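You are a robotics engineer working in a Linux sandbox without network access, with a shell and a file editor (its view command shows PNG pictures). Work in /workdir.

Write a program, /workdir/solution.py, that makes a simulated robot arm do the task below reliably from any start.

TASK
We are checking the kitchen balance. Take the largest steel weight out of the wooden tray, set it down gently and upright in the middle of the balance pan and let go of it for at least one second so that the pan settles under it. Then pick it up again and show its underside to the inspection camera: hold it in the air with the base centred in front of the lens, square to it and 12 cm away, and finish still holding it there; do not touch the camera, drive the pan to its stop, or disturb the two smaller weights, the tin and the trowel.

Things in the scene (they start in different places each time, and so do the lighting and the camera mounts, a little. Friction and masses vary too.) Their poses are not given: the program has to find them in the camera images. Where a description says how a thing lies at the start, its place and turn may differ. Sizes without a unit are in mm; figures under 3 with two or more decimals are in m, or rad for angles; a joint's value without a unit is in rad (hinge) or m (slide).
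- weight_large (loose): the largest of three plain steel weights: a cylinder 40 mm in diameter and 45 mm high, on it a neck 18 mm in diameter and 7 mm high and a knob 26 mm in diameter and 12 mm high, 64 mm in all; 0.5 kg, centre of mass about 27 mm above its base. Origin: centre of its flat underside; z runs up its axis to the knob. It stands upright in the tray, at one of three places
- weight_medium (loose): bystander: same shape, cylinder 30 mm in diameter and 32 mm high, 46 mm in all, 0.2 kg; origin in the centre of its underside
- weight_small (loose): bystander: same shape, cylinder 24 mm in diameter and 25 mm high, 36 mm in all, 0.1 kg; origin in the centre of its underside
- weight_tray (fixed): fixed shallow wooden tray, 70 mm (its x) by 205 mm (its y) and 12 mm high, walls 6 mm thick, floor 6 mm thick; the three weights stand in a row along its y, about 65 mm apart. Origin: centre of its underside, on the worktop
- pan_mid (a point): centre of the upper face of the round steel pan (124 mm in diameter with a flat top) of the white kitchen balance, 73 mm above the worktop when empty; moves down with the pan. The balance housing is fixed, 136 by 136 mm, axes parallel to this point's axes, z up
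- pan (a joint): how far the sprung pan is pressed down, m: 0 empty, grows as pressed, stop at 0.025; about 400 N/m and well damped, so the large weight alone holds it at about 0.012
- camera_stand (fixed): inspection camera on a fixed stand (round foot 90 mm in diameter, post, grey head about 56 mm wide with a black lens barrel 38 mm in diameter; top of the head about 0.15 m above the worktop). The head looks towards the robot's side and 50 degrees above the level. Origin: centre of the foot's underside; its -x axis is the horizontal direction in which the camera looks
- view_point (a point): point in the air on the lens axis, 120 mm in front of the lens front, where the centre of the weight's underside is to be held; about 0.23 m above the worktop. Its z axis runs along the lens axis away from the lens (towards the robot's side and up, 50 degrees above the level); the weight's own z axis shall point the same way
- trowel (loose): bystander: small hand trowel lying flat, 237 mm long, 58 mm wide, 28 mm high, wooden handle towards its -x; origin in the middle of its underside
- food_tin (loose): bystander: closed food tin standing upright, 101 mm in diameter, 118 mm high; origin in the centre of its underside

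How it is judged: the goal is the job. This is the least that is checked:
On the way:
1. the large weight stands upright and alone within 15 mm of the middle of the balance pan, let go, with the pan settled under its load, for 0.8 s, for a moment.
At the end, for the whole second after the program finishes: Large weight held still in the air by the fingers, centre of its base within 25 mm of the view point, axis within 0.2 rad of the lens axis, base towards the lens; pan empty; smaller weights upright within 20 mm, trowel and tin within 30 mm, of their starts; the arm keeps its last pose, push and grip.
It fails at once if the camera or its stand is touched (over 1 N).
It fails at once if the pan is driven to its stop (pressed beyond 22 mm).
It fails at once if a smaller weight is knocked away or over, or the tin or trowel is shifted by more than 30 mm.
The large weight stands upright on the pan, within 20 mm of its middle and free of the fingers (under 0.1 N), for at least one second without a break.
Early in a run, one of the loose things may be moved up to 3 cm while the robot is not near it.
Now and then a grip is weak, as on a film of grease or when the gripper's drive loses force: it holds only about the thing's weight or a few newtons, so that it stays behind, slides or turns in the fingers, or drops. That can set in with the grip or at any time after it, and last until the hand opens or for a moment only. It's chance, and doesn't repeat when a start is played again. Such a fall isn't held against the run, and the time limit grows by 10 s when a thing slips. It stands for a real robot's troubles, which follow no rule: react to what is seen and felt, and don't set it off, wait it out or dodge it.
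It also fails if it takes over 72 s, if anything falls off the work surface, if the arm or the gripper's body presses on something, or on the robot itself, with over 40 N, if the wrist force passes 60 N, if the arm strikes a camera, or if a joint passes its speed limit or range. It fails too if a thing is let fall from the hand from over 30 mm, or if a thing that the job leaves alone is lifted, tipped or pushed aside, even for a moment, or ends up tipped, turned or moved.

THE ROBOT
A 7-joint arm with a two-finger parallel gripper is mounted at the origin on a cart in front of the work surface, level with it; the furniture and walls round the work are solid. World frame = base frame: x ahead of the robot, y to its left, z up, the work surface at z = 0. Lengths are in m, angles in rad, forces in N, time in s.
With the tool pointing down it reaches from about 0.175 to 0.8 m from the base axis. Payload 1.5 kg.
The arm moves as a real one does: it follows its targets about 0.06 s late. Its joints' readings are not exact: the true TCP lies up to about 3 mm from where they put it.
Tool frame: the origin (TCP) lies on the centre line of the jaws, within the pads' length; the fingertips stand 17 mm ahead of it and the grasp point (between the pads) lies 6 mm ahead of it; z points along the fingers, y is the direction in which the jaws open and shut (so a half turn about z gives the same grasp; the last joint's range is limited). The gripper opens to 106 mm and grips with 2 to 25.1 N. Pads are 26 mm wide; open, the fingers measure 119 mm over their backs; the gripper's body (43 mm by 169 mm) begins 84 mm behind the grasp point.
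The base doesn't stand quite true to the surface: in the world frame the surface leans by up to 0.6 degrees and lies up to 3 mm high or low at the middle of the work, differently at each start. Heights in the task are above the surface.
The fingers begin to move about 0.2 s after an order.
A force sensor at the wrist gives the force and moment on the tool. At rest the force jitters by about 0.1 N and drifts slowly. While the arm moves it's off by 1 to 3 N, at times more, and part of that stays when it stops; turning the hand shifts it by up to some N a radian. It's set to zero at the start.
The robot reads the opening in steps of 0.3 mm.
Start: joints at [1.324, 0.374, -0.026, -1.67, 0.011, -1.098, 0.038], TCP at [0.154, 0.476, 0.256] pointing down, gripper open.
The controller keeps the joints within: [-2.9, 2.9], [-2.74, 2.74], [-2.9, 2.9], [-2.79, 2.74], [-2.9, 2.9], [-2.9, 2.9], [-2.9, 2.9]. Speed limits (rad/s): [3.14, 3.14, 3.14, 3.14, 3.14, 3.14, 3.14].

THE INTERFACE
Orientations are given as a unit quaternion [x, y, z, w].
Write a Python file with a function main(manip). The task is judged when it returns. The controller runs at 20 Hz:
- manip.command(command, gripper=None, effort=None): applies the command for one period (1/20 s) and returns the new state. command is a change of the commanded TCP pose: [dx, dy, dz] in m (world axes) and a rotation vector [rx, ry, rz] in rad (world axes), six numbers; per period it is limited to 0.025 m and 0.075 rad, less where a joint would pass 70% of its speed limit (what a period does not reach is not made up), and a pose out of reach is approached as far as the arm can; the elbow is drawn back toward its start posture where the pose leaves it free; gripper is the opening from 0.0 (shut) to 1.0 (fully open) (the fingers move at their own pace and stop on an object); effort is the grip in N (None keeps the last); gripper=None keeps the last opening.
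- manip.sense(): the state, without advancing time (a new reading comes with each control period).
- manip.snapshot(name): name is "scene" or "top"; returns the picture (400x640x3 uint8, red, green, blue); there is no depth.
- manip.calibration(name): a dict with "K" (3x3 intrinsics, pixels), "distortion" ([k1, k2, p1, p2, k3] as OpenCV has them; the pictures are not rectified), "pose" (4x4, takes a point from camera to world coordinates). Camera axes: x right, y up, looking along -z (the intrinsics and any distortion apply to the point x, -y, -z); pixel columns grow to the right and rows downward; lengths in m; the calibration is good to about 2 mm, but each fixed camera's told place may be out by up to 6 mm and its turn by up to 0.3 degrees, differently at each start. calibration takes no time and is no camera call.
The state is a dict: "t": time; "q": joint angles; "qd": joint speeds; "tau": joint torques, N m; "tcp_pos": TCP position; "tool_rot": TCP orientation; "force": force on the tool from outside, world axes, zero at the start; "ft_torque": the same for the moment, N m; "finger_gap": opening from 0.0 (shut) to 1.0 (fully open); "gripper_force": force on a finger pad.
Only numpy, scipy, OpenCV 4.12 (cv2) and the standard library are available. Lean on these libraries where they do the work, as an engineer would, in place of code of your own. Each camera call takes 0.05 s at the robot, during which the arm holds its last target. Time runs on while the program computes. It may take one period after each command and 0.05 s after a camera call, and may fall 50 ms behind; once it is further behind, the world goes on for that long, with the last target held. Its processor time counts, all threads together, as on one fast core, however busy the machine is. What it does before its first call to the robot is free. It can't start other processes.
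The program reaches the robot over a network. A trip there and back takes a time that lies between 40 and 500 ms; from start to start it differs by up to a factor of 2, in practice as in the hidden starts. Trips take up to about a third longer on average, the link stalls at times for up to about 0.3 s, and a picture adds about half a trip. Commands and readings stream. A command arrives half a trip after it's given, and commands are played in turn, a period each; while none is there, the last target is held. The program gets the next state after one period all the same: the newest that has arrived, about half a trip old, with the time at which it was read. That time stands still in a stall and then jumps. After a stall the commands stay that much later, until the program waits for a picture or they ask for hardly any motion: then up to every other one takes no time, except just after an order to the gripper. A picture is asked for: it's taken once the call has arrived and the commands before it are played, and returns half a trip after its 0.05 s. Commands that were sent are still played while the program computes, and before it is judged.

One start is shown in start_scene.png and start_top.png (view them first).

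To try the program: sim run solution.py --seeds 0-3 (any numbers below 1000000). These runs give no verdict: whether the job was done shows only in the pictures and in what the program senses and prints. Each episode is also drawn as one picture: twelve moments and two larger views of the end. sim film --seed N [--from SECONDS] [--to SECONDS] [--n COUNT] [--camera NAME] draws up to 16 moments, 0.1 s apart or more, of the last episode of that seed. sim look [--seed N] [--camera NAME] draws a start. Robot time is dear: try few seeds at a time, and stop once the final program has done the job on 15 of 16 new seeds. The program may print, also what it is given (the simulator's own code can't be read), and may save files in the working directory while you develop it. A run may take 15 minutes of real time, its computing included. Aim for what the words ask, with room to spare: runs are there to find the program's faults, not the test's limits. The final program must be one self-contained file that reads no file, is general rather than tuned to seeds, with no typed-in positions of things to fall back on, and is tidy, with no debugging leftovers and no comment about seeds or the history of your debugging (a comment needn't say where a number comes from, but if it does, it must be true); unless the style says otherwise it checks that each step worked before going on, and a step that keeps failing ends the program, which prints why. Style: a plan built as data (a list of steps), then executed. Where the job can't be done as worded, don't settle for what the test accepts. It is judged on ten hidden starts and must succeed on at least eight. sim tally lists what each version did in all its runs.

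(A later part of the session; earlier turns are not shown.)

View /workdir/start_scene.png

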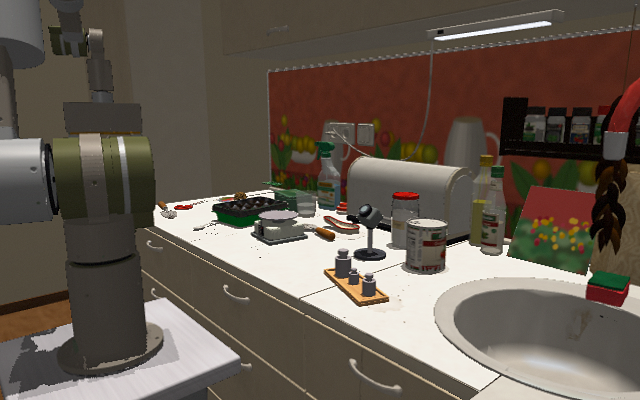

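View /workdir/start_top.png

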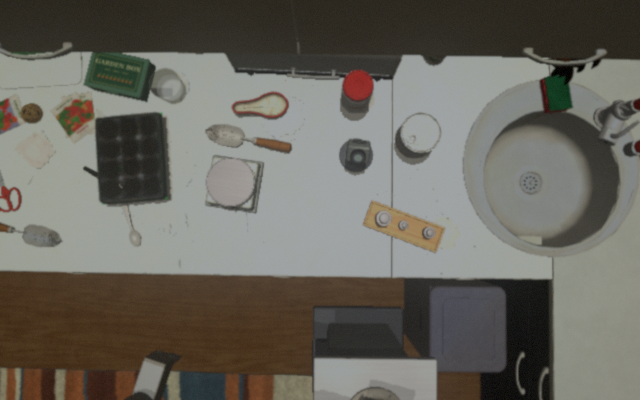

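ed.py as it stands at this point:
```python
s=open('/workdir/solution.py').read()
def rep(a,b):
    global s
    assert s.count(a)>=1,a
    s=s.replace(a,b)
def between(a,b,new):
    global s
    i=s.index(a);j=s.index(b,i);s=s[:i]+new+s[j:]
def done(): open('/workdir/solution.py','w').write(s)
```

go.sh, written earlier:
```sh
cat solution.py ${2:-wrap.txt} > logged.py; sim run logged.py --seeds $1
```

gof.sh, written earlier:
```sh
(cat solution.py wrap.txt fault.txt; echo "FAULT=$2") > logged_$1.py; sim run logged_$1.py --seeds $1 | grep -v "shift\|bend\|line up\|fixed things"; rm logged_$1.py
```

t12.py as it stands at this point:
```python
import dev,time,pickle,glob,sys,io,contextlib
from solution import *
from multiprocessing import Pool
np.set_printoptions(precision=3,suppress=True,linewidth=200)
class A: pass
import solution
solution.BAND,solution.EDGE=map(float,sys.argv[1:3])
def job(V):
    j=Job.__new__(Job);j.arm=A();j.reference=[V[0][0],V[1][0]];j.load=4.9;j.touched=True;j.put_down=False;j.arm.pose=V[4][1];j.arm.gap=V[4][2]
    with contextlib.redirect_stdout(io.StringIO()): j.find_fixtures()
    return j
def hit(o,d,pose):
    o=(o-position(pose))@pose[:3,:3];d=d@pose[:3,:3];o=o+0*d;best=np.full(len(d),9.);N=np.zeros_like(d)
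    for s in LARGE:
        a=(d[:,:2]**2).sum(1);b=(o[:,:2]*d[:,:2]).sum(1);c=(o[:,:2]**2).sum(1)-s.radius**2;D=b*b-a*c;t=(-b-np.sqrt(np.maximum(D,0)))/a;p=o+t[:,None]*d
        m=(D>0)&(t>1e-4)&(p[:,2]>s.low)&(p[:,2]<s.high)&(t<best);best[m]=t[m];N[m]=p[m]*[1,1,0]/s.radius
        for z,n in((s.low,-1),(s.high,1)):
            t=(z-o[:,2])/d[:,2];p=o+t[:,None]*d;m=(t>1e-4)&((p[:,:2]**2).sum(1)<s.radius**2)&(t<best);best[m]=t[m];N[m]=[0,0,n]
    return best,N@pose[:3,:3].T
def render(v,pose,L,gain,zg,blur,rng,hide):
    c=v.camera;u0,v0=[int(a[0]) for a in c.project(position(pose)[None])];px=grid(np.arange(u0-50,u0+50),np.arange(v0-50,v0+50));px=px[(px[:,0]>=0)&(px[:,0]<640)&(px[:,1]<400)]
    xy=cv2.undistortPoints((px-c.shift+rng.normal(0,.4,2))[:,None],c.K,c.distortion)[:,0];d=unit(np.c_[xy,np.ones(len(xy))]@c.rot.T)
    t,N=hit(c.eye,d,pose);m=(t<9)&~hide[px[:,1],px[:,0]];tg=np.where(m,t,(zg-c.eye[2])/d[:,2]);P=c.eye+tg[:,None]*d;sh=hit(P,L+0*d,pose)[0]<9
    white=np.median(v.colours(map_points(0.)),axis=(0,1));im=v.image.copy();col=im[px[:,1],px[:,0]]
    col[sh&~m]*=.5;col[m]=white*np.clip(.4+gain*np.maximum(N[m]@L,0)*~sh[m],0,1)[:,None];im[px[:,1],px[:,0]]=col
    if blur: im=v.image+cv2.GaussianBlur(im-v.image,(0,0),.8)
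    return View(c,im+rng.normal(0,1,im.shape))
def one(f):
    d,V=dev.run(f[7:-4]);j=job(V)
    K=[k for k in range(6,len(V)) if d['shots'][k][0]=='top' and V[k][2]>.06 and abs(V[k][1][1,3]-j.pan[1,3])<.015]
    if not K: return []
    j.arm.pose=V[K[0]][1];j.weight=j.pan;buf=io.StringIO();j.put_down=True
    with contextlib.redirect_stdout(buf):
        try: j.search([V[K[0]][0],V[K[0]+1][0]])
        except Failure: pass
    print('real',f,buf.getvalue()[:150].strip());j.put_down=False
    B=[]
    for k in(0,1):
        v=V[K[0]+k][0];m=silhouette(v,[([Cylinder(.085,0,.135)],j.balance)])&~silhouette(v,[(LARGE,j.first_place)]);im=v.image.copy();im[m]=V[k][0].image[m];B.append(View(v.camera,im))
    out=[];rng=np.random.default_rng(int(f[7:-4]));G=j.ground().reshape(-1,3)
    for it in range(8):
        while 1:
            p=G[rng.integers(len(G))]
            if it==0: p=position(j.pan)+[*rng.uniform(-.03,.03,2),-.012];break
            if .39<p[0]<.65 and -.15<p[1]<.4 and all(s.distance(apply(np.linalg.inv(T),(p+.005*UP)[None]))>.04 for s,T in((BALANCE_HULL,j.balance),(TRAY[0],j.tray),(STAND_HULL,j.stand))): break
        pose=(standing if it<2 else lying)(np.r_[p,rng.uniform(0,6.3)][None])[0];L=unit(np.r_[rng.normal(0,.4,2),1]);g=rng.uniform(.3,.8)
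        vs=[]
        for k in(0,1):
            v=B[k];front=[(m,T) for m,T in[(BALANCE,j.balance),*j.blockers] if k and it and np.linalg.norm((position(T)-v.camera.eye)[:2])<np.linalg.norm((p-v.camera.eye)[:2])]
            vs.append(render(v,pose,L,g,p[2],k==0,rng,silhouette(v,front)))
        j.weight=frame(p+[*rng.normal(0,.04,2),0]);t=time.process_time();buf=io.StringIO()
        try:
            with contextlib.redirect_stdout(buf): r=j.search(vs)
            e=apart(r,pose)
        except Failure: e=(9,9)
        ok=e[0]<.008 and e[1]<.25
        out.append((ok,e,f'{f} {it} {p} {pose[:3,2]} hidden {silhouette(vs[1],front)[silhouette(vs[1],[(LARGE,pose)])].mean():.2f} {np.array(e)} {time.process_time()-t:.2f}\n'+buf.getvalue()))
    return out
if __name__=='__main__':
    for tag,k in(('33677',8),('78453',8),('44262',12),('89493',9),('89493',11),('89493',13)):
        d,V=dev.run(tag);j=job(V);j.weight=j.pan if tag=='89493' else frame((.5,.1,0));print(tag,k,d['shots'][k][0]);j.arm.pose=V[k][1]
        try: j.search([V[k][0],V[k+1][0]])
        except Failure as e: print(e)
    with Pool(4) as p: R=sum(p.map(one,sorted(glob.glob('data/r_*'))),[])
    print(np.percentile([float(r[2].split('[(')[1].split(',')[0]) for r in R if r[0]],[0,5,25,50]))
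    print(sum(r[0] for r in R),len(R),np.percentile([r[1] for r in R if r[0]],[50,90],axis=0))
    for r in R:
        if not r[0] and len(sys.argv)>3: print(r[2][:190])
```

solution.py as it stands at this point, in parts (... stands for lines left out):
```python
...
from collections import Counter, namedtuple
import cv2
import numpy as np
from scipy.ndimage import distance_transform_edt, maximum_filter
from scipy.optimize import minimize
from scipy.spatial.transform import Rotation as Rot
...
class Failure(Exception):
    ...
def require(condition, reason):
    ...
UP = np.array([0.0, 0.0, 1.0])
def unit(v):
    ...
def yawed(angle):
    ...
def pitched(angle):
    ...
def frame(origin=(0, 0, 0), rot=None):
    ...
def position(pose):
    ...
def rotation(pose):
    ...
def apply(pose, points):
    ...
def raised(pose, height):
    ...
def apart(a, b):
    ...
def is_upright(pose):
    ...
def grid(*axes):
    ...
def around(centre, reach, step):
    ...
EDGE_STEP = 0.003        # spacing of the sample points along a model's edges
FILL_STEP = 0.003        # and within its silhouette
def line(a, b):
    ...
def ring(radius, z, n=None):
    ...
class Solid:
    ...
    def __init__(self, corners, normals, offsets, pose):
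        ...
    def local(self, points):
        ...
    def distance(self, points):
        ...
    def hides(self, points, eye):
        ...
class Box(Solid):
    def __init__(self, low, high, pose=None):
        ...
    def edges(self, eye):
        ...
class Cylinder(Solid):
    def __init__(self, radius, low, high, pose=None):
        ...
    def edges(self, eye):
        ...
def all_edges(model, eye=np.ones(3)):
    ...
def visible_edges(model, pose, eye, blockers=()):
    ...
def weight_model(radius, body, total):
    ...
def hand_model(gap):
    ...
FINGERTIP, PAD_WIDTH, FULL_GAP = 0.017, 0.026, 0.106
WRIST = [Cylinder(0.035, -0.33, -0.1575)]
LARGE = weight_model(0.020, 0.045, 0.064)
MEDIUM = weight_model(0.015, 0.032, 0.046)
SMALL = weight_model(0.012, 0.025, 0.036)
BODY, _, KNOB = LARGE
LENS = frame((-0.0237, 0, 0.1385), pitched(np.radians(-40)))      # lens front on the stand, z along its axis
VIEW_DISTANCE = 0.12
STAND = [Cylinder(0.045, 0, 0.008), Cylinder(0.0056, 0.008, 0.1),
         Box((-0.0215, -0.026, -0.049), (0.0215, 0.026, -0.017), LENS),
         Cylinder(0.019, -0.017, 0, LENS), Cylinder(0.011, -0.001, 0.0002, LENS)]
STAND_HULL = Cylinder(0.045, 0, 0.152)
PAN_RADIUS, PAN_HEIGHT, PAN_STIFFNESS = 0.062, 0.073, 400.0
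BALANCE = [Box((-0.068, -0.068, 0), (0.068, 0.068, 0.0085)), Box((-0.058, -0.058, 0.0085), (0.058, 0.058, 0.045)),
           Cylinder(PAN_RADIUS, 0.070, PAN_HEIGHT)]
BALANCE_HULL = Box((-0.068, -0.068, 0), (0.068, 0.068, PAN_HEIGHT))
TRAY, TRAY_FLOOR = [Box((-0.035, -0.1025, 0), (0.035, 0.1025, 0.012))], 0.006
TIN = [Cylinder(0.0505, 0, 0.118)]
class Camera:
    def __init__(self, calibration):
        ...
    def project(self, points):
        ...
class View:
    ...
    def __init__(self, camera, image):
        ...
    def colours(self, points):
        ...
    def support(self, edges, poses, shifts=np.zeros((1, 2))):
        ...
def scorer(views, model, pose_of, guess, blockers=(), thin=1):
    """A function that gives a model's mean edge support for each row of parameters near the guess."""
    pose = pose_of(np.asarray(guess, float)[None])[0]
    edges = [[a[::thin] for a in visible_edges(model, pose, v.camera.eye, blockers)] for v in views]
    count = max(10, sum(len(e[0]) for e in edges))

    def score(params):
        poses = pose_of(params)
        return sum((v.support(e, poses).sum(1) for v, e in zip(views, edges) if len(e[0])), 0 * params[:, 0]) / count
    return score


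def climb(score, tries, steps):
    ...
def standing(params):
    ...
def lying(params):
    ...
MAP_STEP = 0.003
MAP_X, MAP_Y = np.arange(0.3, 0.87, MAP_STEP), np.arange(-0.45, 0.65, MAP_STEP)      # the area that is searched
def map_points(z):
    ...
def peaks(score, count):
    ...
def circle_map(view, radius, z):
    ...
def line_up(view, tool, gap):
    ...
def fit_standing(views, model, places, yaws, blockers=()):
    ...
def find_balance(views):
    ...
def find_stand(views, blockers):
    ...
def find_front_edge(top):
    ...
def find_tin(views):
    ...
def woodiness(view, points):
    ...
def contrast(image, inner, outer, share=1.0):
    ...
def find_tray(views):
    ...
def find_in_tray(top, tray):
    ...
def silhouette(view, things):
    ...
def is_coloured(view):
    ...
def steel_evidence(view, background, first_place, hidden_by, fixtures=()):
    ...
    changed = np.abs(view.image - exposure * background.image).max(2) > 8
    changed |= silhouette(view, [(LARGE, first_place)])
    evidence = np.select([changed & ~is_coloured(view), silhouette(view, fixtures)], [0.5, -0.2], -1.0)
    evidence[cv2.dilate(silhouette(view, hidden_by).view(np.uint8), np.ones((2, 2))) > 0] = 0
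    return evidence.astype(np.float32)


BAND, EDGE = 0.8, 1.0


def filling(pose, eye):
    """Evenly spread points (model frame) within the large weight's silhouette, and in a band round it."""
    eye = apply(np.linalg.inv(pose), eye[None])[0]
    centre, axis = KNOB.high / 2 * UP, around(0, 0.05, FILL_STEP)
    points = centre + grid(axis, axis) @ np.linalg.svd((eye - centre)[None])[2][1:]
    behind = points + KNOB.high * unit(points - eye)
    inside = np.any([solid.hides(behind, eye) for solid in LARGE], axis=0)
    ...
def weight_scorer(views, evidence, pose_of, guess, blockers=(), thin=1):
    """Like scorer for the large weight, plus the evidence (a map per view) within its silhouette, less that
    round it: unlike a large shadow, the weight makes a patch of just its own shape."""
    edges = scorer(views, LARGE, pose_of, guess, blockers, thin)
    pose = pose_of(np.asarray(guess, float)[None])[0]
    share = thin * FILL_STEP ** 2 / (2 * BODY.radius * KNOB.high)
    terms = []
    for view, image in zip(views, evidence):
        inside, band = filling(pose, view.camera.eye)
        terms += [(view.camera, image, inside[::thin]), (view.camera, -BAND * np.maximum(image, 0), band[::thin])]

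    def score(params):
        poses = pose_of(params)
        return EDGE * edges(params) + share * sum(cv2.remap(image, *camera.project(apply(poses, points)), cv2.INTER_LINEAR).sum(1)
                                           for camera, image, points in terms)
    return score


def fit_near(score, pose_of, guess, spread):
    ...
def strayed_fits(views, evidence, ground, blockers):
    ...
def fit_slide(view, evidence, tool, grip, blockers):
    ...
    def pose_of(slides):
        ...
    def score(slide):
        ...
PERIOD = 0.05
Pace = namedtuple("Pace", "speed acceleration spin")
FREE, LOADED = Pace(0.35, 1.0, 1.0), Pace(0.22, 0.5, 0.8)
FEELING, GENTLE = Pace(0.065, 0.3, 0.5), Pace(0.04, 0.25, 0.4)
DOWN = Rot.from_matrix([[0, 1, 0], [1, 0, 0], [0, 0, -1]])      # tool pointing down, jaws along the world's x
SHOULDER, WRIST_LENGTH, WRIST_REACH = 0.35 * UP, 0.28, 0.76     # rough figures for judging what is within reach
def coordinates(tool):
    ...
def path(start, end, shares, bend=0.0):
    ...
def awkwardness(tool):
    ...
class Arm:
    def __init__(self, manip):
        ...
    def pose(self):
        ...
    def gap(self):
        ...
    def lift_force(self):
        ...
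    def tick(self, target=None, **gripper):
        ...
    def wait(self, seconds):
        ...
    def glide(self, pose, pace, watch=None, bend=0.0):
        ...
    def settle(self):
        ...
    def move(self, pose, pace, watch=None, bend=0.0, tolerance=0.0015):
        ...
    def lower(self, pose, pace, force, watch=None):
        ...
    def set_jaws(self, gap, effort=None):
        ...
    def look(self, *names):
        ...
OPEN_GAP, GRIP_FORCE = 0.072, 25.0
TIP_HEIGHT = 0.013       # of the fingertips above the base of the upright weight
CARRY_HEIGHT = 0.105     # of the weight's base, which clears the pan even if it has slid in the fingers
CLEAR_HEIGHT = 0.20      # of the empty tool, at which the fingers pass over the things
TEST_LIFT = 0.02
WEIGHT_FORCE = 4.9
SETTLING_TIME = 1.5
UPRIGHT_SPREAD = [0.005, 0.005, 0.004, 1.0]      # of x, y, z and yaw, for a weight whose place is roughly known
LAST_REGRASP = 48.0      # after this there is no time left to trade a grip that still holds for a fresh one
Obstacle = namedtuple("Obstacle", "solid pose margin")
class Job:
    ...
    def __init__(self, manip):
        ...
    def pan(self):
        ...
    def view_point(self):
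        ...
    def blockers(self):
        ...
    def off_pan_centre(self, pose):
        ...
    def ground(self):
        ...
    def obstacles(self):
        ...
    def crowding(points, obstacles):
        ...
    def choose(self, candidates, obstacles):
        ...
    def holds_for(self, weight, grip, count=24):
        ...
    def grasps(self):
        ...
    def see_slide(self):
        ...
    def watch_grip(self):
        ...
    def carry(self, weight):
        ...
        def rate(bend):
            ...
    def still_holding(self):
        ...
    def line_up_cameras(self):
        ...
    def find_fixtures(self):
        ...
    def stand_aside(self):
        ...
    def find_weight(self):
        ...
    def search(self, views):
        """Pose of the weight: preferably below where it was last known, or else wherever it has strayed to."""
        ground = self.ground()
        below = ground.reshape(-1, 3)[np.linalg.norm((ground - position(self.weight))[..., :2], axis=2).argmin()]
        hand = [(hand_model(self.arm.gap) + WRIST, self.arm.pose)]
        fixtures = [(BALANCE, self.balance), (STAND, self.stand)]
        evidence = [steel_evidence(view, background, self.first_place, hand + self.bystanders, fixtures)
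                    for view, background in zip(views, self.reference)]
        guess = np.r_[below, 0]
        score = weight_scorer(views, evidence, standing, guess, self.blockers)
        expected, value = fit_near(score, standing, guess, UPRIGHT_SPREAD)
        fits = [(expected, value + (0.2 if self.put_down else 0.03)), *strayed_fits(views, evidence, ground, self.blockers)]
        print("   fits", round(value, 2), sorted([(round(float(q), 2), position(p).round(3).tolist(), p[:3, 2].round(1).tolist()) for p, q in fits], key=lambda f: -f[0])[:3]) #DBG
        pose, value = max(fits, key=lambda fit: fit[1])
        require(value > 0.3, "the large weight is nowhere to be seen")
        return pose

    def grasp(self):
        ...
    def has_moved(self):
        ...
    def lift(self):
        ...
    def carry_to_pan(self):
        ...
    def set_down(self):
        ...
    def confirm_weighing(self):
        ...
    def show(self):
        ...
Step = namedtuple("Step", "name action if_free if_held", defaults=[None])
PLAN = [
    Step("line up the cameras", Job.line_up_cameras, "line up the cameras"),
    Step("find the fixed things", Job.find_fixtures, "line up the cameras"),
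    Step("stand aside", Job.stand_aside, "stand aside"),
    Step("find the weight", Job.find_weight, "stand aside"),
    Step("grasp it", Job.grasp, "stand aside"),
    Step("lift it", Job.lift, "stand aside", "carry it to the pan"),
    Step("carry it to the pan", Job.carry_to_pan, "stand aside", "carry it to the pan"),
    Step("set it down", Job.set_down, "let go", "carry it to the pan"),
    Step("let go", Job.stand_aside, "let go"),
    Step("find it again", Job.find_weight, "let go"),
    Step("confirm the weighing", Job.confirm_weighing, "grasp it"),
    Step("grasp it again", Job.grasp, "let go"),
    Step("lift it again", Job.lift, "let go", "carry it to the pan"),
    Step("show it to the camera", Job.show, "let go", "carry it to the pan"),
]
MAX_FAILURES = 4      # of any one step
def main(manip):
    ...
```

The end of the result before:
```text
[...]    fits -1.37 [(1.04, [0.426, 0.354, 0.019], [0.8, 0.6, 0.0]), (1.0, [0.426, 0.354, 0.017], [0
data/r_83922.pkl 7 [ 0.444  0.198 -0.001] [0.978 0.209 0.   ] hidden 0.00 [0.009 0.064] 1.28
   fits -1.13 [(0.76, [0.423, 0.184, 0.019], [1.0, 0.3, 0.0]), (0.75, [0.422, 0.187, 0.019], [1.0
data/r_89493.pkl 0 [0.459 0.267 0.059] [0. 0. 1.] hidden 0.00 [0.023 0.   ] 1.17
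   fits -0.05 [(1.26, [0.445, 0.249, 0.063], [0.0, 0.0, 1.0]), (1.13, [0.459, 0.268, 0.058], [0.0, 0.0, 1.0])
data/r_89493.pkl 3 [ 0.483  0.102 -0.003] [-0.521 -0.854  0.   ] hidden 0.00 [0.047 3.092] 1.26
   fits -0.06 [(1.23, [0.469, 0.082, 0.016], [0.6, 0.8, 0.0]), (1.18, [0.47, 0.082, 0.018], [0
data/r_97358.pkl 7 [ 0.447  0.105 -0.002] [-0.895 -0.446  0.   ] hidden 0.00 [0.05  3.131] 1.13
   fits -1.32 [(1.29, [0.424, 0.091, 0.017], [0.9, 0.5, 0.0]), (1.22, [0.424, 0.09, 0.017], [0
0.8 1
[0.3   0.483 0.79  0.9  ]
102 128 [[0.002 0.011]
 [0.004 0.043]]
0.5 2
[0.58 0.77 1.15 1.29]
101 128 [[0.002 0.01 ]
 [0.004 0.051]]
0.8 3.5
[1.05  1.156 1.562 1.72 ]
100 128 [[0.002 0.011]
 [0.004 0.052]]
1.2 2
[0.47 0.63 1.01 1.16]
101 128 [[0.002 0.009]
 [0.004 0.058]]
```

```bash
cd /workdir; python3 - <<'E'
from ed import *
rep("BAND, EDGE = 0.8, 1.0\n\n\n","")
rep("-BAND * np","-0.8 * np")
between("        return EDGE * edges(params)","    return score\n\n\ndef fit_near",'''        region = sum(cv2.remap(image, *camera.project(apply(poses, points)), cv2.INTER_LINEAR).sum(1)
                     for camera, image, points in terms)
        return 2 * edges(params) + share * region
''')
rep("        guess = np.r_[below, 0]\n","        evidence = TUNE(evidence, views, self.reference)\n        guess = np.r_[below, 0]\n")
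done()
s=open('t12.py').read()
s=s.replace("solution.BAND,solution.EDGE=map(float,sys.argv[1:3])",'''TW,DK=map(float,sys.argv[1:3])
def TUNE(e,v,b):
    t=e[0].copy();r=v[0].image.mean(2)/(b[0].image.mean(2)+1)
    if DK>0: t[(r<DK)&(t>0)]=0
    if DK<0:
        g=cv2.morphologyEx(cv2.GaussianBlur(r,(0,0),.7),cv2.MORPH_GRADIENT,np.ones((3,3)));flat=((g<-DK)&(r<.93)&(t>0)).astype(np.uint8)
        flat=cv2.dilate(cv2.morphologyEx(flat,cv2.MORPH_OPEN,np.ones((3,3))),np.ones((5,5)));t[(flat>0)&(t>0)]=0
    return [t*TW,e[1]]
solution.TUNE=TUNE''')
open('t12.py','w').write(s)
E
export OMP_NUM_THREADS=1 OPENBLAS_NUM_THREADS=1; for a in "0.4 0" "1 0.7" "1 -0.04" "0.6 -0.04"; do echo == $a; python3 t12.py $a | grep -v "^real\|top$" | cut -c1-150; done
```

```text
== 0.4 0
   fits 0.04 [(1.06, [0.568, 0.173, 0.022], [-1.0, 0.2, 0.0]), (1.02, [0.568, 0.171, 0.022], [-1.0, 0.2, 0.0]), (0.94, [0.506, 0.177, 0.021], [1.0, 0.
   fits -1.03 [(1.21, [0.436, 0.08, 0.021], [-1.0, -0.1, 0.0]), (1.17, [0.436, 0.08, 0.022], [-1.0, -0.2, 0.0]), (0.98, [0.391, 0.074, 0.021], [1.0, 0
   fits -0.1 [(0.97, [0.403, 0.188, 0.02], [1.0, -0.1, 0.0]), (0.92, [0.404, 0.188, 0.02], [1.0, -0.1, 0.0]), (0.88, [0.403, 0.188, 0.021], [1.0, -0.1
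   fits 0.64 [(0.67, [0.457, 0.25, 0.06], [0.0, 0.0, 1.0]), (0.62, [0.457, 0.249, 0.061], [0.0, 0.0, 1.0]), (0.58, [0.457, 0.25, 0.06], [0.0, 0.0, 1.0
   fits 0.34 [(0.62, [0.474, 0.241, 0.061], [0.0, 0.0, 1.0]), (0.61, [0.487, 0.262, 0.056], [0.0, 0.0, 1.0]), (0.5, [0.482, 0.256, 0.079], [0.5, 0.9, 
   fits -0.21 [(0.63, [0.505, 0.254, 0.057], [0.0, 0.0, 1.0]), (0.59, [0.494, 0.234, 0.059], [0.0, 0.0, 1.0]), (0.5, [0.481, 0.268, 0.078], [1.0, -0.1
[0.58  0.746 0.98  1.08 ]
104 128 [[0.002 0.01 ]
 [0.004 0.057]]
== 1 0.7
   fits -0.11 [(1.09, [0.568, 0.174, 0.022], [-1.0, 0.2, 0.0]), (1.03, [0.568, 0.171, 0.022], [-1.0, 0.2, 0.0]), (1.02, [0.569, 0.173, 0.022], [-1.0, 
   fits -1.32 [(1.25, [0.436, 0.08, 0.022], [-1.0, -0.1, 0.0]), (1.22, [0.436, 0.08, 0.021], [-1.0, -0.2, 0.0]), (1.21, [0.436, 0.08, 0.021], [-1.0, -
   fits -0.37 [(0.95, [0.403, 0.188, 0.02], [1.0, -0.1, 0.0]), (0.9, [0.404, 0.189, 0.02], [1.0, -0.1, 0.0]), (0.85, [0.404, 0.19, 0.02], [1.0, -0.1, 
   fits 0.66 [(0.69, [0.458, 0.25, 0.06], [0.0, 0.0, 1.0]), (0.65, [0.472, 0.275, 0.055], [0.0, 0.0, 1.0]), (0.63, [0.457, 0.249, 0.06], [0.0, 0.0, 1.
   fits 0.36 [(0.64, [0.475, 0.242, 0.061], [0.0, 0.0, 1.0]), (0.55, [0.48, 0.254, 0.059], [0.0, 0.0, 1.0]), (0.4, [0.385, 0.518, 0.016], [0.1, 1.0, 0
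   fits -0.28 [(0.61, [0.493, 0.233, 0.059], [0.0, 0.0, 1.0]), (0.57, [0.494, 0.234, 0.059], [0.0, 0.0, 1.0]), (0.4, [0.529, 0.257, 0.078], [-1.0, 0.2
[0.47 0.69 0.98 1.16]
112 128 [[0.002 0.011]
 [0.004 0.052]]
== 1 -0.04
   fits -0.11 [(1.27, [0.568, 0.173, 0.023], [-1.0, 0.2, 0.0]), (1.24, [0.568, 0.171, 0.022], [-1.0, 0.2, 0.0]), (1.11, [0.506, 0.177, 0.021], [1.0, 0
   fits -1.32 [(1.43, [0.436, 0.08, 0.022], [-1.0, -0.1, 0.0]), (1.39, [0.436, 0.08, 0.022], [-1.0, -0.1, 0.0]), (1.36, [0.436, 0.079, 0.021], [-1.0, 
   fits -0.37 [(1.05, [0.403, 0.188, 0.02], [1.0, -0.1, 0.0]), (0.97, [0.403, 0.189, 0.02], [1.0, -0.1, 0.0]), (0.67, [0.446, 0.165, 0.019], [-0.2, 1.
   fits 0.66 [(0.69, [0.458, 0.25, 0.06], [0.0, 0.0, 1.0]), (0.69, [0.47, 0.274, 0.056], [0.0, 0.0, 1.0]), (0.63, [0.457, 0.249, 0.06], [0.0, 0.0, 1.0
   fits 0.35 [(0.63, [0.474, 0.242, 0.061], [0.0, 0.0, 1.0]), (0.57, [0.48, 0.254, 0.059], [0.0, 0.0, 1.0]), (0.4, [0.385, 0.519, 0.016], [0.1, 1.0, 0
   fits -0.28 [(0.61, [0.493, 0.233, 0.06], [0.0, 0.0, 1.0]), (0.56, [0.494, 0.235, 0.059], [0.0, 0.0, 1.0]), (0.5, [0.425, 0.6, 0.016], [0.7, 0.7, 0.
[0.53  0.699 1.008 1.13 ]
100 128 [[0.002 0.011]
 [0.004 0.05 ]]
== 0.6 -0.04
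   fits -0.0 [(1.13, [0.568, 0.173, 0.022], [-1.0, 0.2, 0.0]), (1.1, [0.568, 0.171, 0.022], [-1.0, 0.2, 0.0]), (1.0, [0.569, 0.173, 0.022], [-1.0, 0.2
   fits -1.12 [(1.28, [0.436, 0.08, 0.021], [-1.0, -0.1, 0.0]), (1.24, [0.436, 0.08, 0.022], [-1.0, -0.1, 0.0]), (1.14, [0.436, 0.079, 0.021], [-1.0, 
   fits -0.19 [(0.99, [0.403, 0.188, 0.02], [1.0, -0.1, 0.0]), (0.9, [0.403, 0.189, 0.021], [1.0, -0.1, 0.0]), (0.83, [0.403, 0.187, 0.02], [1.0, -0.1
   fits 0.66 [(0.69, [0.457, 0.25, 0.06], [0.0, 0.0, 1.0]), (0.67, [0.472, 0.275, 0.055], [0.0, 0.0, 1.0]), (0.63, [0.457, 0.249, 0.061], [0.0, 0.0, 1
   fits 0.37 [(0.64, [0.474, 0.241, 0.061], [0.0, 0.0, 1.0]), (0.59, [0.487, 0.263, 0.057], [0.0, 0.0, 1.0]), (0.4, [0.471, 0.243, 0.062], [0.0, 0.0, 
   fits -0.23 [(0.61, [0.493, 0.233, 0.06], [0.0, 0.0, 1.0]), (0.58, [0.505, 0.254, 0.057], [0.0, 0.0, 1.0]), (0.45, [0.424, 0.599, 0.016], [0.7, 0.7,
[0.62  0.75  0.98  1.085]
100 128 [[0.002 0.009]
 [0.004 0.046]]
```

```bash
cd /workdir && cat -n solution.py | sed -n 1,480p
```

```bash
cd /workdir && cat -n solution.py | sed -n 480,1000p
```

```bash
cd /workdir && cat ed.py go.sh gof.sh wrap.txt dev.py t12.py t11.py; ls; ls data | head -100; sim tally
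```

```text
     1	"""Weigh the largest steel weight on the kitchen balance, then show its underside to the inspection camera.
     2	
     3	Things are found by fitting the edges of simple solid models to both cameras' pictures, after the cameras have
     4	been lined up with the robot by looking at its hand. The job is the list PLAN at the end of this file: each step
     5	checks its own result and names the step to go back to if the check fails. Units are m, rad, N and s.
     6	"""
     7	from collections import Counter, namedtuple
     8	
     9	import cv2
    10	import numpy as np
    11	from scipy.ndimage import distance_transform_edt, maximum_filter
    12	from scipy.optimize import minimize
    13	from scipy.spatial.transform import Rotation as Rot
    14	
    15	cv2.setNumThreads(1)
    16	
    17	
    18	class Failure(Exception):
    19	    """A step's check failed."""
    20	
    21	
    22	def require(condition, reason):
    23	    if not condition:
    24	        raise Failure(reason)
    25	
    26	
    27	# ---------------------------------------------------------------- poses
    28	
    29	UP = np.array([0.0, 0.0, 1.0])
    30	
    31	
    32	def unit(v):
    33	    return v / np.linalg.norm(v, axis=-1, keepdims=True)
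    34	
    35	
    36	def yawed(angle):
    37	    return Rot.from_rotvec(angle * UP)
    38	
    39	
    40	def pitched(angle):
    41	    return Rot.from_rotvec(angle * np.array([0.0, 1.0, 0.0]))
    42	
    43	
    44	def frame(origin=(0, 0, 0), rot=None):
    45	    """4x4 pose from a place and a Rotation; either may be a stack."""
    46	    origin = np.asarray(origin, float)
    47	    rot = np.eye(3) if rot is None else rot.as_matrix()
    48	    pose = np.zeros(np.broadcast_shapes(origin.shape[:-1], rot.shape[:-2]) + (4, 4))
    49	    pose[..., :3, :3], pose[..., :3, 3], pose[..., 3, 3] = rot, origin, 1
    50	    return pose
    51	
    52	
    53	def position(pose):
    54	    return pose[:3, 3]
    55	
    56	
    57	def rotation(pose):
    58	    return Rot.from_matrix(pose[:3, :3])
    59	
    60	
    61	def apply(pose, points):
    62	    return points @ np.swapaxes(pose[..., :3, :3], -1, -2) + pose[..., None, :3, 3]
    63	
    64	
    65	def raised(pose, height):
    66	    return frame(height * UP) @ pose
    67	
    68	
    69	def apart(a, b):
    70	    """Distance between two poses' places and angle between their z axes."""
    71	    return np.linalg.norm(position(a) - position(b)), np.arccos(np.clip(a[:3, 2] @ b[:3, 2], -1, 1))
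    72	
    73	
    74	def is_upright(pose):
    75	    return pose[2, 2] > 0.9
    76	
    77	
    78	def grid(*axes):
    79	    return np.stack(np.meshgrid(*axes, indexing="ij"), -1).reshape(-1, len(axes))
    80	
    81	
    82	def around(centre, reach, step):
    83	    n = round(reach / step)
    84	    return centre + step * np.arange(-n, n + 1)
    85	
    86	
    87	# ---------------------------------------------------------------- solid models
    88	
    89	EDGE_STEP = 0.003        # spacing of the sample points along a model's edges
    90	FILL_STEP = 0.003        # and within its silhouette
    91	
    92	
    93	def line(a, b):
    94	    """Sample points and tangents of a straight edge."""
    95	    n = max(1, round(np.linalg.norm(b - a) / EDGE_STEP))
    96	    return a + (np.arange(n)[:, None] + 0.5) / n * (b - a), np.tile(unit(b - a), (n, 1))
    97	
    98	
    99	def ring(radius, z, n=None):
   100	    """Sample points and tangents of a circle round the z axis."""
   101	    a = np.linspace(0, 2 * np.pi, n or max(16, round(2 * np.pi * radius / EDGE_STEP)), endpoint=False)
   102	    c, s, zero = np.cos(a), np.sin(a), np.zeros_like(a)
   103	    return np.c_[radius * c, radius * s, zero + z], np.c_[-s, c, zero]
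   104	
   105	
   106	class Solid:
   107	    """A convex part of a model, bounded by the half-spaces normals . p < offsets. A model is a list of them."""
   108	
   109	    def __init__(self, corners, normals, offsets, pose):
   110	        self.corners, self.normals, self.offsets = corners, normals, np.asarray(offsets)
   111	        self.pose = frame() if pose is None else pose
   112	
   113	    def local(self, points):
   114	        return (points - position(self.pose)) @ self.pose[:3, :3]
   115	
   116	    def distance(self, points):
   117	        """A lower bound of each point's distance from the solid."""
   118	        return (self.local(points) @ self.normals.T - self.offsets).max(-1)
   119	
   120	    def hides(self, points, eye):
   121	        """Which of the points the solid hides from the eye."""
   122	        points = self.local(points)
   123	        room = self.offsets - 0.0006 - points @ self.normals.T
   124	        rate = (self.local(eye) - points) @ self.normals.T
   125	        t = room / np.where(rate == 0, 1e-12, rate)
   126	        return np.where(rate < 0, t, 0).max(1).clip(0) < np.where(rate >= 0, t, 1).min(1)
   127	
   128	
   129	class Box(Solid):
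   130	    def __init__(self, low, high, pose=None):
   131	        self.span = np.array([low, high], float)
   132	        super().__init__(grid(*self.span.T), np.r_[-np.eye(3), np.eye(3)], np.r_[-self.span[0], self.span[1]], pose)
   133	
   134	    def edges(self, eye):
   135	        return [line(self.corners[i], self.corners[i | bit]) for i in range(8) for bit in (1, 2, 4) if not i & bit]
   136	
   137	
   138	class Cylinder(Solid):
   139	    def __init__(self, radius, low, high, pose=None):
   140	        self.radius, self.low, self.high = radius, low, high
   141	        corners = np.r_[ring(radius, low, 24)[0], ring(radius, high, 24)[0]]
   142	        super().__init__(corners, np.r_[ring(1, 0, 24)[0], [-UP, UP]], [radius] * 24 + [-low, high], pose)
   143	
   144	    def edges(self, eye):
   145	        side = self.radius * unit(np.cross(UP, self.local(eye)))
   146	        outline = [line(s + self.low * UP, s + self.high * UP) for s in (side, -side)]
   147	        return [ring(self.radius, self.low), ring(self.radius, self.high), *outline]
   148	
   149	
   150	def all_edges(model, eye=np.ones(3)):
   151	    """Points and tangents of a model's edges, in its own frame."""
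   152	    parts = [(apply(s.pose, p), t @ s.pose[:3, :3].T) for s in model for p, t in s.edges(eye)]
   153	    return [np.concatenate(part) for part in zip(*parts)]
   154	
   155	
   156	def visible_edges(model, pose, eye, blockers=()):
   157	    """The edges that the eye sees of a model at a pose; blockers are (model, pose) pairs that may be in the way."""
   158	    local_eye = apply(np.linalg.inv(pose), eye[None])[0]
   159	    points, tangents = all_edges(model, local_eye)
   160	    seen = np.abs(np.sum(unit(local_eye - points) * tangents, 1)) < 0.94
   161	    for other, other_pose in [(model, pose), *blockers]:
   162	        inverse = np.linalg.inv(other_pose)
   163	        there, eye_there = apply(inverse @ pose, points), apply(inverse, eye[None])[0]
   164	        for solid in other:
   165	            seen &= ~solid.hides(there, eye_there)
   166	    return points[seen], tangents[seen]
   167	
   168	
   169	def weight_model(radius, body, total):
   170	    neck = body + (total - body) * 7 / 19
   171	    return [Cylinder(radius, 0, body), Cylinder(0.45 * radius, body, neck), Cylinder(0.65 * radius, neck, total)]
   172	
   173	
   174	def hand_model(gap):
   175	    """Body, finger carriages and fingers in the tool frame."""
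   176	    parts = [Box((-0.0205, -0.0845, -0.1575), (0.0205, 0.0845, -0.087))]
   177	    for pose in (frame(), frame(rot=yawed(np.pi))):
   178	        parts += [Box((-0.0205, gap / 2, -0.087), (0.0205, gap / 2 + 0.031, -0.080), pose),
   179	                  Box((-PAD_WIDTH / 2, gap / 2, -0.080), (PAD_WIDTH / 2, gap / 2 + 0.0065, FINGERTIP), pose)]
   180	    return parts
   181	
   182	
   183	# Sizes are the task's or, for details, were measured in the cameras' pictures.
   184	FINGERTIP, PAD_WIDTH, FULL_GAP = 0.017, 0.026, 0.106
   185	WRIST = [Cylinder(0.035, -0.33, -0.1575)]
   186	LARGE = weight_model(0.020, 0.045, 0.064)
   187	MEDIUM = weight_model(0.015, 0.032, 0.046)
   188	SMALL = weight_model(0.012, 0.025, 0.036)
   189	BODY, _, KNOB = LARGE
   190	LENS = frame((-0.0237, 0, 0.1385), pitched(np.radians(-40)))      # lens front on the stand, z along its axis
   191	VIEW_DISTANCE = 0.12
   192	STAND = [Cylinder(0.045, 0, 0.008), Cylinder(0.0056, 0.008, 0.1),
   193	         Box((-0.0215, -0.026, -0.049), (0.0215, 0.026, -0.017), LENS),
   194	         Cylinder(0.019, -0.017, 0, LENS), Cylinder(0.011, -0.001, 0.0002, LENS)]
   195	STAND_HULL = Cylinder(0.045, 0, 0.152)
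   196	PAN_RADIUS, PAN_HEIGHT, PAN_STIFFNESS = 0.062, 0.073, 400.0
   197	BALANCE = [Box((-0.068, -0.068, 0), (0.068, 0.068, 0.0085)), Box((-0.058, -0.058, 0.0085), (0.058, 0.058, 0.045)),
   198	           Cylinder(PAN_RADIUS, 0.070, PAN_HEIGHT)]
   199	BALANCE_HULL = Box((-0.068, -0.068, 0), (0.068, 0.068, PAN_HEIGHT))
   200	TRAY, TRAY_FLOOR = [Box((-0.035, -0.1025, 0), (0.035, 0.1025, 0.012))], 0.006
   201	TIN = [Cylinder(0.0505, 0, 0.118)]
   202	
   203	
   204	# ---------------------------------------------------------------- pictures and edge fitting
   205	
   206	class Camera:
   207	    def __init__(self, calibration):
   208	        pose = np.asarray(calibration["pose"], float)
   209	        self.K = np.asarray(calibration["K"], float)
   210	        self.distortion = np.asarray(calibration["distortion"], float)
   211	        self.rot, self.eye = pose[:3, :3] * [1, -1, -1], position(pose)
   212	        self.shift = np.zeros(2)      # in pixels; found by looking at the hand
   213	
   214	    def project(self, points):
   215	        """Pixel columns and rows of world points (cv2.projectPoints is too slow for whole searches)."""
   216	        p = ((points - self.eye) @ self.rot).astype(np.float32)
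   217	        x, y = p[..., 0] / p[..., 2], p[..., 1] / p[..., 2]
   218	        k1, k2, p1, p2, k3 = self.distortion.tolist()
   219	        r2 = x * x + y * y
   220	        scale = 1 + r2 * (k1 + r2 * (k2 + r2 * k3)) + 2 * p1 * y + 2 * p2 * x
   221	        (fx, _, cx), (_, fy, cy), _ = self.K.tolist()
   222	        du, dv = self.shift.tolist()
   223	        return (x * scale + p2 * r2) * fx + cx + du, (y * scale + p1 * r2) * fy + cy + dv
   224	
   225	
   226	class View:
   227	    """A picture, its colour structure tensor (xx, xy, yy) and the camera that took it."""
   228	
   229	    def __init__(self, camera, image):
   230	        self.camera, self.image = camera, image.astype(np.float32)
   231	        smooth = cv2.GaussianBlur(self.image, (0, 0), 0.6)
   232	        gx, gy = (cv2.Scharr(smooth, cv2.CV_32F, *order, scale=1 / 32) for order in ((1, 0), (0, 1)))
   233	        mean = np.full((1, 3), 1 / 3)
   234	        self.tensor = cv2.merge([cv2.transform(a * b, mean) for a, b in ((gx, gx), (gx, gy), (gy, gy))])
   235	
   236	    def colours(self, points):
   237	        return cv2.remap(self.image, *self.camera.project(points), cv2.INTER_LINEAR)
   238	
   239	    def support(self, edges, poses, shifts=np.zeros((1, 2))):
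   240	        """How well the picture bears out each edge point of a model (-1..1), one row per pose or pixel shift."""
   241	        points, tangents = edges
   242	        u, v = self.camera.project(apply(poses, points))
   243	        u2, v2 = self.camera.project(apply(poses, points + 0.002 * tangents))
   244	        du, dv = u2 - u, v2 - v
   245	        shifts = shifts.astype(np.float32)
   246	        j = cv2.remap(self.tensor, u + shifts[:, :1], v + shifts[:, 1:], cv2.INTER_LINEAR)
   247	        along = (j[..., 0] * du * du + 2 * j[..., 1] * du * dv + j[..., 2] * dv * dv) / (du * du + dv * dv + 1e-9)
   248	        across = j[..., 0] + j[..., 2] - along
   249	        strength = np.sqrt(np.maximum(across, 0)) - np.sqrt(np.maximum(along, 0))
   250	        return strength / (np.abs(strength) + 10)
   251	
   252	
   253	def scorer(views, model, pose_of, guess, blockers=(), thin=1):
   254	    """A function that gives a model's mean edge support for each row of parameters near the guess."""
   255	    pose = pose_of(np.asarray(guess, float)[None])[0]
   256	    edges = [[a[::thin] for a in visible_edges(model, pose, v.camera.eye, blockers)] for v in views]
   257	    count = max(10, sum(len(e[0]) for e in edges))
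   258	
   259	    def score(params):
   260	        poses = pose_of(params)
   261	        return sum((v.support(e, poses).sum(1) for v, e in zip(views, edges) if len(e[0])), 0 * params[:, 0]) / count
   262	    return score
   263	
   264	
   265	def climb(score, tries, steps):
   266	    """The local maximum of a score next to the best of the tries, and its value."""
   267	    start, n = tries[score(tries).argmax()], len(steps)
   268	    options = dict(initial_simplex=np.r_[np.zeros((1, n)), np.eye(n)], xatol=0.03, fatol=1e-3, maxfev=60 * n)
   269	    result = minimize(lambda x: -score((start + x * steps)[None])[0], np.zeros(n), method="Nelder-Mead",
   270	                      options=options)
   271	    return start + result.x * steps, -result.fun
   272	
   273	
   274	def standing(params):
   275	    """Poses from rows of x, y, z and, if given, yaw."""
   276	    return frame(params[:, :3], yawed(params[:, 3:]) if params.shape[1] > 3 else None)
   277	
   278	
   279	def lying(params):
   280	    """Poses of the large weight on its side from rows of x, y, z under its body's middle and the knob's bearing."""
   281	    return frame(params[:, :3] + BODY.radius * UP, yawed(params[:, 3:]) * pitched(np.pi / 2)) @ frame(-BODY.high / 2 * UP)
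   282	
   283	
   284	# ---------------------------------------------------------------- finding things
   285	
   286	MAP_STEP = 0.003
   287	MAP_X, MAP_Y = np.arange(0.3, 0.87, MAP_STEP), np.arange(-0.45, 0.65, MAP_STEP)      # the area that is searched
   288	
   289	
   290	def map_points(z):
   291	    return grid(MAP_X, MAP_Y, [z]).reshape(len(MAP_X), len(MAP_Y), 3)
   292	
   293	
   294	def peaks(score, count):
   295	    """Places (x, y) of the highest local maxima of a map."""
   296	    i, j = np.nonzero(score == maximum_filter(score, 11))
   297	    best = np.argsort(-score[i, j])[:count]
   298	    return np.c_[MAP_X[i[best]], MAP_Y[j[best]]]
   299	
   300	
   301	def circle_map(view, radius, z):
   302	    """Support for a level circle at each place of the map."""
   303	    parts = np.array_split(map_points(z).reshape(-1, 3), 32)
   304	    score = [view.support(ring(radius, 0, 24), frame(part)).mean(1) for part in parts]
   305	    return np.concatenate(score).reshape(len(MAP_X), len(MAP_Y))
   306	
   307	
   308	def line_up(view, tool, gap):
   309	    """Shift a camera's pictures so that the hand appears where the joints put it; returns whether it was found."""
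   310	    edges = visible_edges(hand_model(gap), tool, view.camera.eye, [(WRIST, tool)])
   311	    shift, support = climb(lambda shifts: view.support(edges, tool[None], shifts).mean(1),
   312	                           grid(around(0, 8, 0.5), around(0, 8, 0.5)), [0.3, 0.3])
   313	    if support > 0.2:
   314	        view.camera.shift = view.camera.shift + shift
   315	    return support > 0.2
   316	
   317	
   318	def fit_standing(views, model, places, yaws, blockers=()):
   319	    """Best pose of a model standing on the worktop near any of the places and yaws, and its support."""
   320	    trials = []
   321	    for x, y in places:
   322	        for yaw in yaws:
   323	            tries = grid(around(x, 0.006, 0.003), around(y, 0.006, 0.003), [0], around(yaw, 0.1, 0.1))
   324	            score = scorer(views, model, standing, (x, y, 0, yaw), blockers, thin=4)(tries)
   325	            trials.append((score.max(), *tries[score.argmax()]))
   326	    best = np.array(max(trials)[1:])
   327	    tries = best + grid(around(0, 0.015, 0.003), around(0, 0.015, 0.003), around(0, 0.003, 0.003), around(0, 0.06, 0.06))
   328	    best = tries[scorer(views, model, standing, best, blockers, thin=3)(tries).argmax()]
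   329	    tries = best + grid(*[around(0, 0.0015, 0.0015)] * 2, around(0, 0.006, 0.002), [0])
   330	    best, support = climb(scorer(views, model, standing, best, blockers), tries, [0.001, 0.001, 0.001, 0.03])
   331	    return standing(best[None])[0], support
   332	
   333	
   334	def find_balance(views):
   335	    score = sum(circle_map(v, PAN_RADIUS, PAN_HEIGHT) for v in views)
   336	    return fit_standing(views, BALANCE, peaks(score, 5), np.arange(-0.6, 0.95, 0.3))
   337	
   338	
   339	def find_stand(views, blockers):
   340	    grey = views[0].colours(map_points(0.0)).mean(2)
   341	    dark = cv2.blur(grey, (19, 19)) < 0.85 * np.median(grey)
   342	    places = peaks(circle_map(views[0], STAND[0].radius, 0.005) * dark, 4)
   343	    return fit_standing(views, STAND, places, np.arange(-0.9, 0.95, 0.3), blockers)
   344	
   345	
   346	def find_front_edge(top):
   347	    """The x at which the pale worktop begins."""
   348	    profile = np.median(top.colours(map_points(0.0))[..., 2], axis=1)
   349	    return MAP_X[np.argmax(profile > 0.7 * np.median(profile))]
   350	
   351	
   352	def find_tin(views):
   353	    top, scene = (circle_map(v, TIN[0].radius, TIN[0].high) for v in views)
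   354	    fits = [fit_standing(views, TIN, [place], [0]) for place in peaks(top + 0.3 * scene, 3)]
   355	    return max(fits, key=lambda fit: fit[1])
   356	
   357	
   358	def woodiness(view, points):
   359	    """How much redder than blue the points look, the worktop's own tint taken out."""
   360	    colour = view.colours(points) / np.median(view.colours(map_points(0.0)[::4, ::4]), axis=(0, 1))
   361	    return (colour[..., 0] - colour[..., 2]) / (colour[..., 0] + colour[..., 2] + 0.05)
   362	
   363	
   364	def contrast(image, inner, outer, share=1.0):
   365	    """At each place, the image's mean under the inner mask less a share of that under the outer one."""
   366	    return cv2.filter2D(image, -1, (inner / inner.sum() - share * outer / outer.sum()).astype(np.float32))
   367	
   368	
   369	def find_tray(views):
   370	    """The tray's pose, and how well a wooden rim of its size matches there (0..1)."""
   371	    wood = (woodiness(views[0], map_points(0.01)) > 0.12).astype(np.float32)
   372	    axis = around(0, 0.12, MAP_STEP)
   373	    offsets = grid(axis, axis).reshape(len(axis), len(axis), 2)
   374	    trials = []
   375	    for yaw in np.arange(-np.pi / 2, np.pi / 2, 0.1):
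   376	        outside = (np.abs(offsets @ yawed(yaw).as_matrix()[:2, :2]) - TRAY[0].span[1, :2]).max(2)
   377	        score = contrast(wood, (outside < 0) & (outside > -0.012), (outside > 0.003) & (outside < 0.015))
   378	        i, j = np.unravel_index(score.argmax(), score.shape)
   379	        trials.append((score[i, j], MAP_X[i], MAP_Y[j], yaw))
   380	    match, x, y, yaw = max(trials)
   381	    return fit_standing(views, TRAY, [(x, y)], [yaw])[0], match
   382	
   383	
   384	def find_in_tray(top, tray):
   385	    """Poses of the three weights as steel discs on wood, largest first, and how well the largest matches (0..1)."""
   386	    xs, ys, axis = around(0, 0.045, 0.001), around(0, 0.115, 0.001), around(0, 0.03, 0.001)
   387	    r = np.hypot(axis[:, None], axis)
   388	    free = np.ones((len(xs), len(ys)), bool)
   389	    poses, matches = [], []
   390	    for body, _, _ in (LARGE, MEDIUM, SMALL):
   391	        points = apply(tray, grid(xs, ys, [TRAY_FLOOR + 0.6 * body.high])).reshape(len(xs), len(ys), 3)
   392	        wood = woodiness(top, points)
   393	        steel = np.clip(1.5 - 2 * wood / np.median(wood[20:-20, 20:-20]), 0, 1)
   394	        score = contrast(steel, r < body.radius, (r > body.radius + 0.002) & (r < body.radius + 0.007), 0.5)
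   395	        i, j = np.unravel_index(np.where(free, score, -1).argmax(), score.shape)
   396	        free &= np.linalg.norm(points - points[i, j], axis=2) > body.radius + 0.010
   397	        poses.append(frame((*points[i, j, :2], tray[2, 3] + TRAY_FLOOR)))
   398	        matches.append(score[i, j])
   399	    return poses, matches[0]
   400	
   401	
   402	def silhouette(view, things):
   403	    """Mask of the pixels that (model, pose) pairs cover."""
   404	    mask = np.zeros(view.image.shape[:2], np.uint8)
   405	    for model, pose in things:
   406	        for solid in model:
   407	            pixels = np.transpose(view.camera.project(apply(pose @ solid.pose, solid.corners)))
   408	            cv2.fillConvexPoly(mask, cv2.convexHull(np.int32(pixels * 16)), 1, shift=4)
   409	    return mask > 0
   410	
   411	
   412	def is_coloured(view):
   413	    """Mask of the pixels that are not grey, the worktop's tint taken out."""
   414	    image = view.image / np.median(view.colours(map_points(0.0)[::4, ::4]), axis=(0, 1))
   415	    return np.ptp(image, axis=2) > 0.2 * image.max(2) + 0.02
   416	
   417	
   418	def steel_evidence(view, background, first_place, hidden_by, fixtures=()):
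   419	    """Per pixel, whether the large weight is there: +0.5 where the picture has changed and is grey, -1 where it is
   420	    coloured or still shows the background (whose picture has the weight at first_place). Nothing can be told on
   421	    the things in hidden_by, and little from an unchanged fixture, which may hide the weight or look like it."""
   422	    exposure = np.median((view.image[::8, ::8] + 1) / (background.image[::8, ::8] + 1), axis=(0, 1))
   423	    changed = np.abs(view.image - exposure * background.image).max(2) > 8
   424	    changed |= silhouette(view, [(LARGE, first_place)])
   425	    evidence = np.select([changed & ~is_coloured(view), silhouette(view, fixtures)], [0.5, -0.2], -1.0)
   426	    evidence[cv2.dilate(silhouette(view, hidden_by).view(np.uint8), np.ones((2, 2))) > 0] = 0
   427	    return evidence.astype(np.float32)
   428	
   429	
   430	def filling(pose, eye):
   431	    """Evenly spread points (model frame) within the large weight's silhouette, and in a band round it."""
   432	    eye = apply(np.linalg.inv(pose), eye[None])[0]
   433	    centre, axis = KNOB.high / 2 * UP, around(0, 0.05, FILL_STEP)
   434	    points = centre + grid(axis, axis) @ np.linalg.svd((eye - centre)[None])[2][1:]
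   435	    behind = points + KNOB.high * unit(points - eye)
   436	    inside = np.any([solid.hides(behind, eye) for solid in LARGE], axis=0)
   437	    distance = distance_transform_edt(~inside.reshape(len(axis), -1)).ravel()
   438	    return points[inside], points[(distance > 1.2) & (distance < 4.2)]
   439	
   440	
   441	def weight_scorer(views, evidence, pose_of, guess, blockers=(), thin=1):
   442	    """Like scorer for the large weight, plus the evidence (a map per view) within its silhouette, less that
   443	    round it: unlike a large shadow, the weight makes a patch of just its own shape."""
   444	    edges = scorer(views, LARGE, pose_of, guess, blockers, thin)
   445	    pose = pose_of(np.asarray(guess, float)[None])[0]
   446	    share = thin * FILL_STEP ** 2 / (2 * BODY.radius * KNOB.high)
   447	    terms = []
   448	    for view, image in zip(views, evidence):
   449	        inside, band = filling(pose, view.camera.eye)
   450	        terms += [(view.camera, image, inside[::thin]), (view.camera, -0.8 * np.maximum(image, 0), band[::thin])]
   451	
   452	    def score(params):
   453	        poses = pose_of(params)
   454	        region = sum(cv2.remap(image, *camera.project(apply(poses, points)), cv2.INTER_LINEAR).sum(1)
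   455	                     for camera, image, points in terms)
   456	        return 2 * edges(params) + share * region
   457	    return score
   458	
   459	
   460	def fit_near(score, pose_of, guess, spread):
   461	    """The best pose within about spread (x, y, z, yaw) of a guess, and its score."""
   462	    tries = guess + grid(*[around(0, 1, 0.5)] * 2, *[around(0, 0.5, 0.5)] * 2) * spread
   463	    best, value = climb(lambda p: score(p) - 0.03 * (((p - guess) / spread) ** 2).sum(1), tries, np.divide(spread, 4))
   464	    return pose_of(best[None])[0], value
   465	
   466	
   467	def strayed_fits(views, evidence, ground, blockers):
   468	    """The best fits of the large weight, upright or lying, on any of the ground's points."""
   469	    middles = ground + BODY.radius * UP
   470	    maps = [cv2.remap(image, *view.camera.project(middles), cv2.INTER_LINEAR) for view, image in zip(views, evidence)]
   471	    promise = sum(cv2.blur(m, (11, 11)) - cv2.blur(np.maximum(m, 0), (35, 35)) for m in maps)
   472	    places = ground.reshape(-1, 3)[np.argsort(-promise, axis=None)[:2500]]
   473	    starts = {standing: [], lying: []}
   474	    for pose_of, yaw in [(standing, 0)] + [(lying, yaw) for yaw in np.arange(16) * np.pi / 8]:
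   475	        tries = np.c_[places, np.full(len(places), yaw)]
   476	        score = weight_scorer(views, evidence, pose_of, np.median(tries, axis=0), thin=4)(tries)
   477	        for _ in range(2):
   478	            best = tries[score.argmax()]
   479	            starts[pose_of].append((score.max(), *best))
   480	            score[np.linalg.norm(tries - best, axis=1) < 0.012] = -np.inf
```

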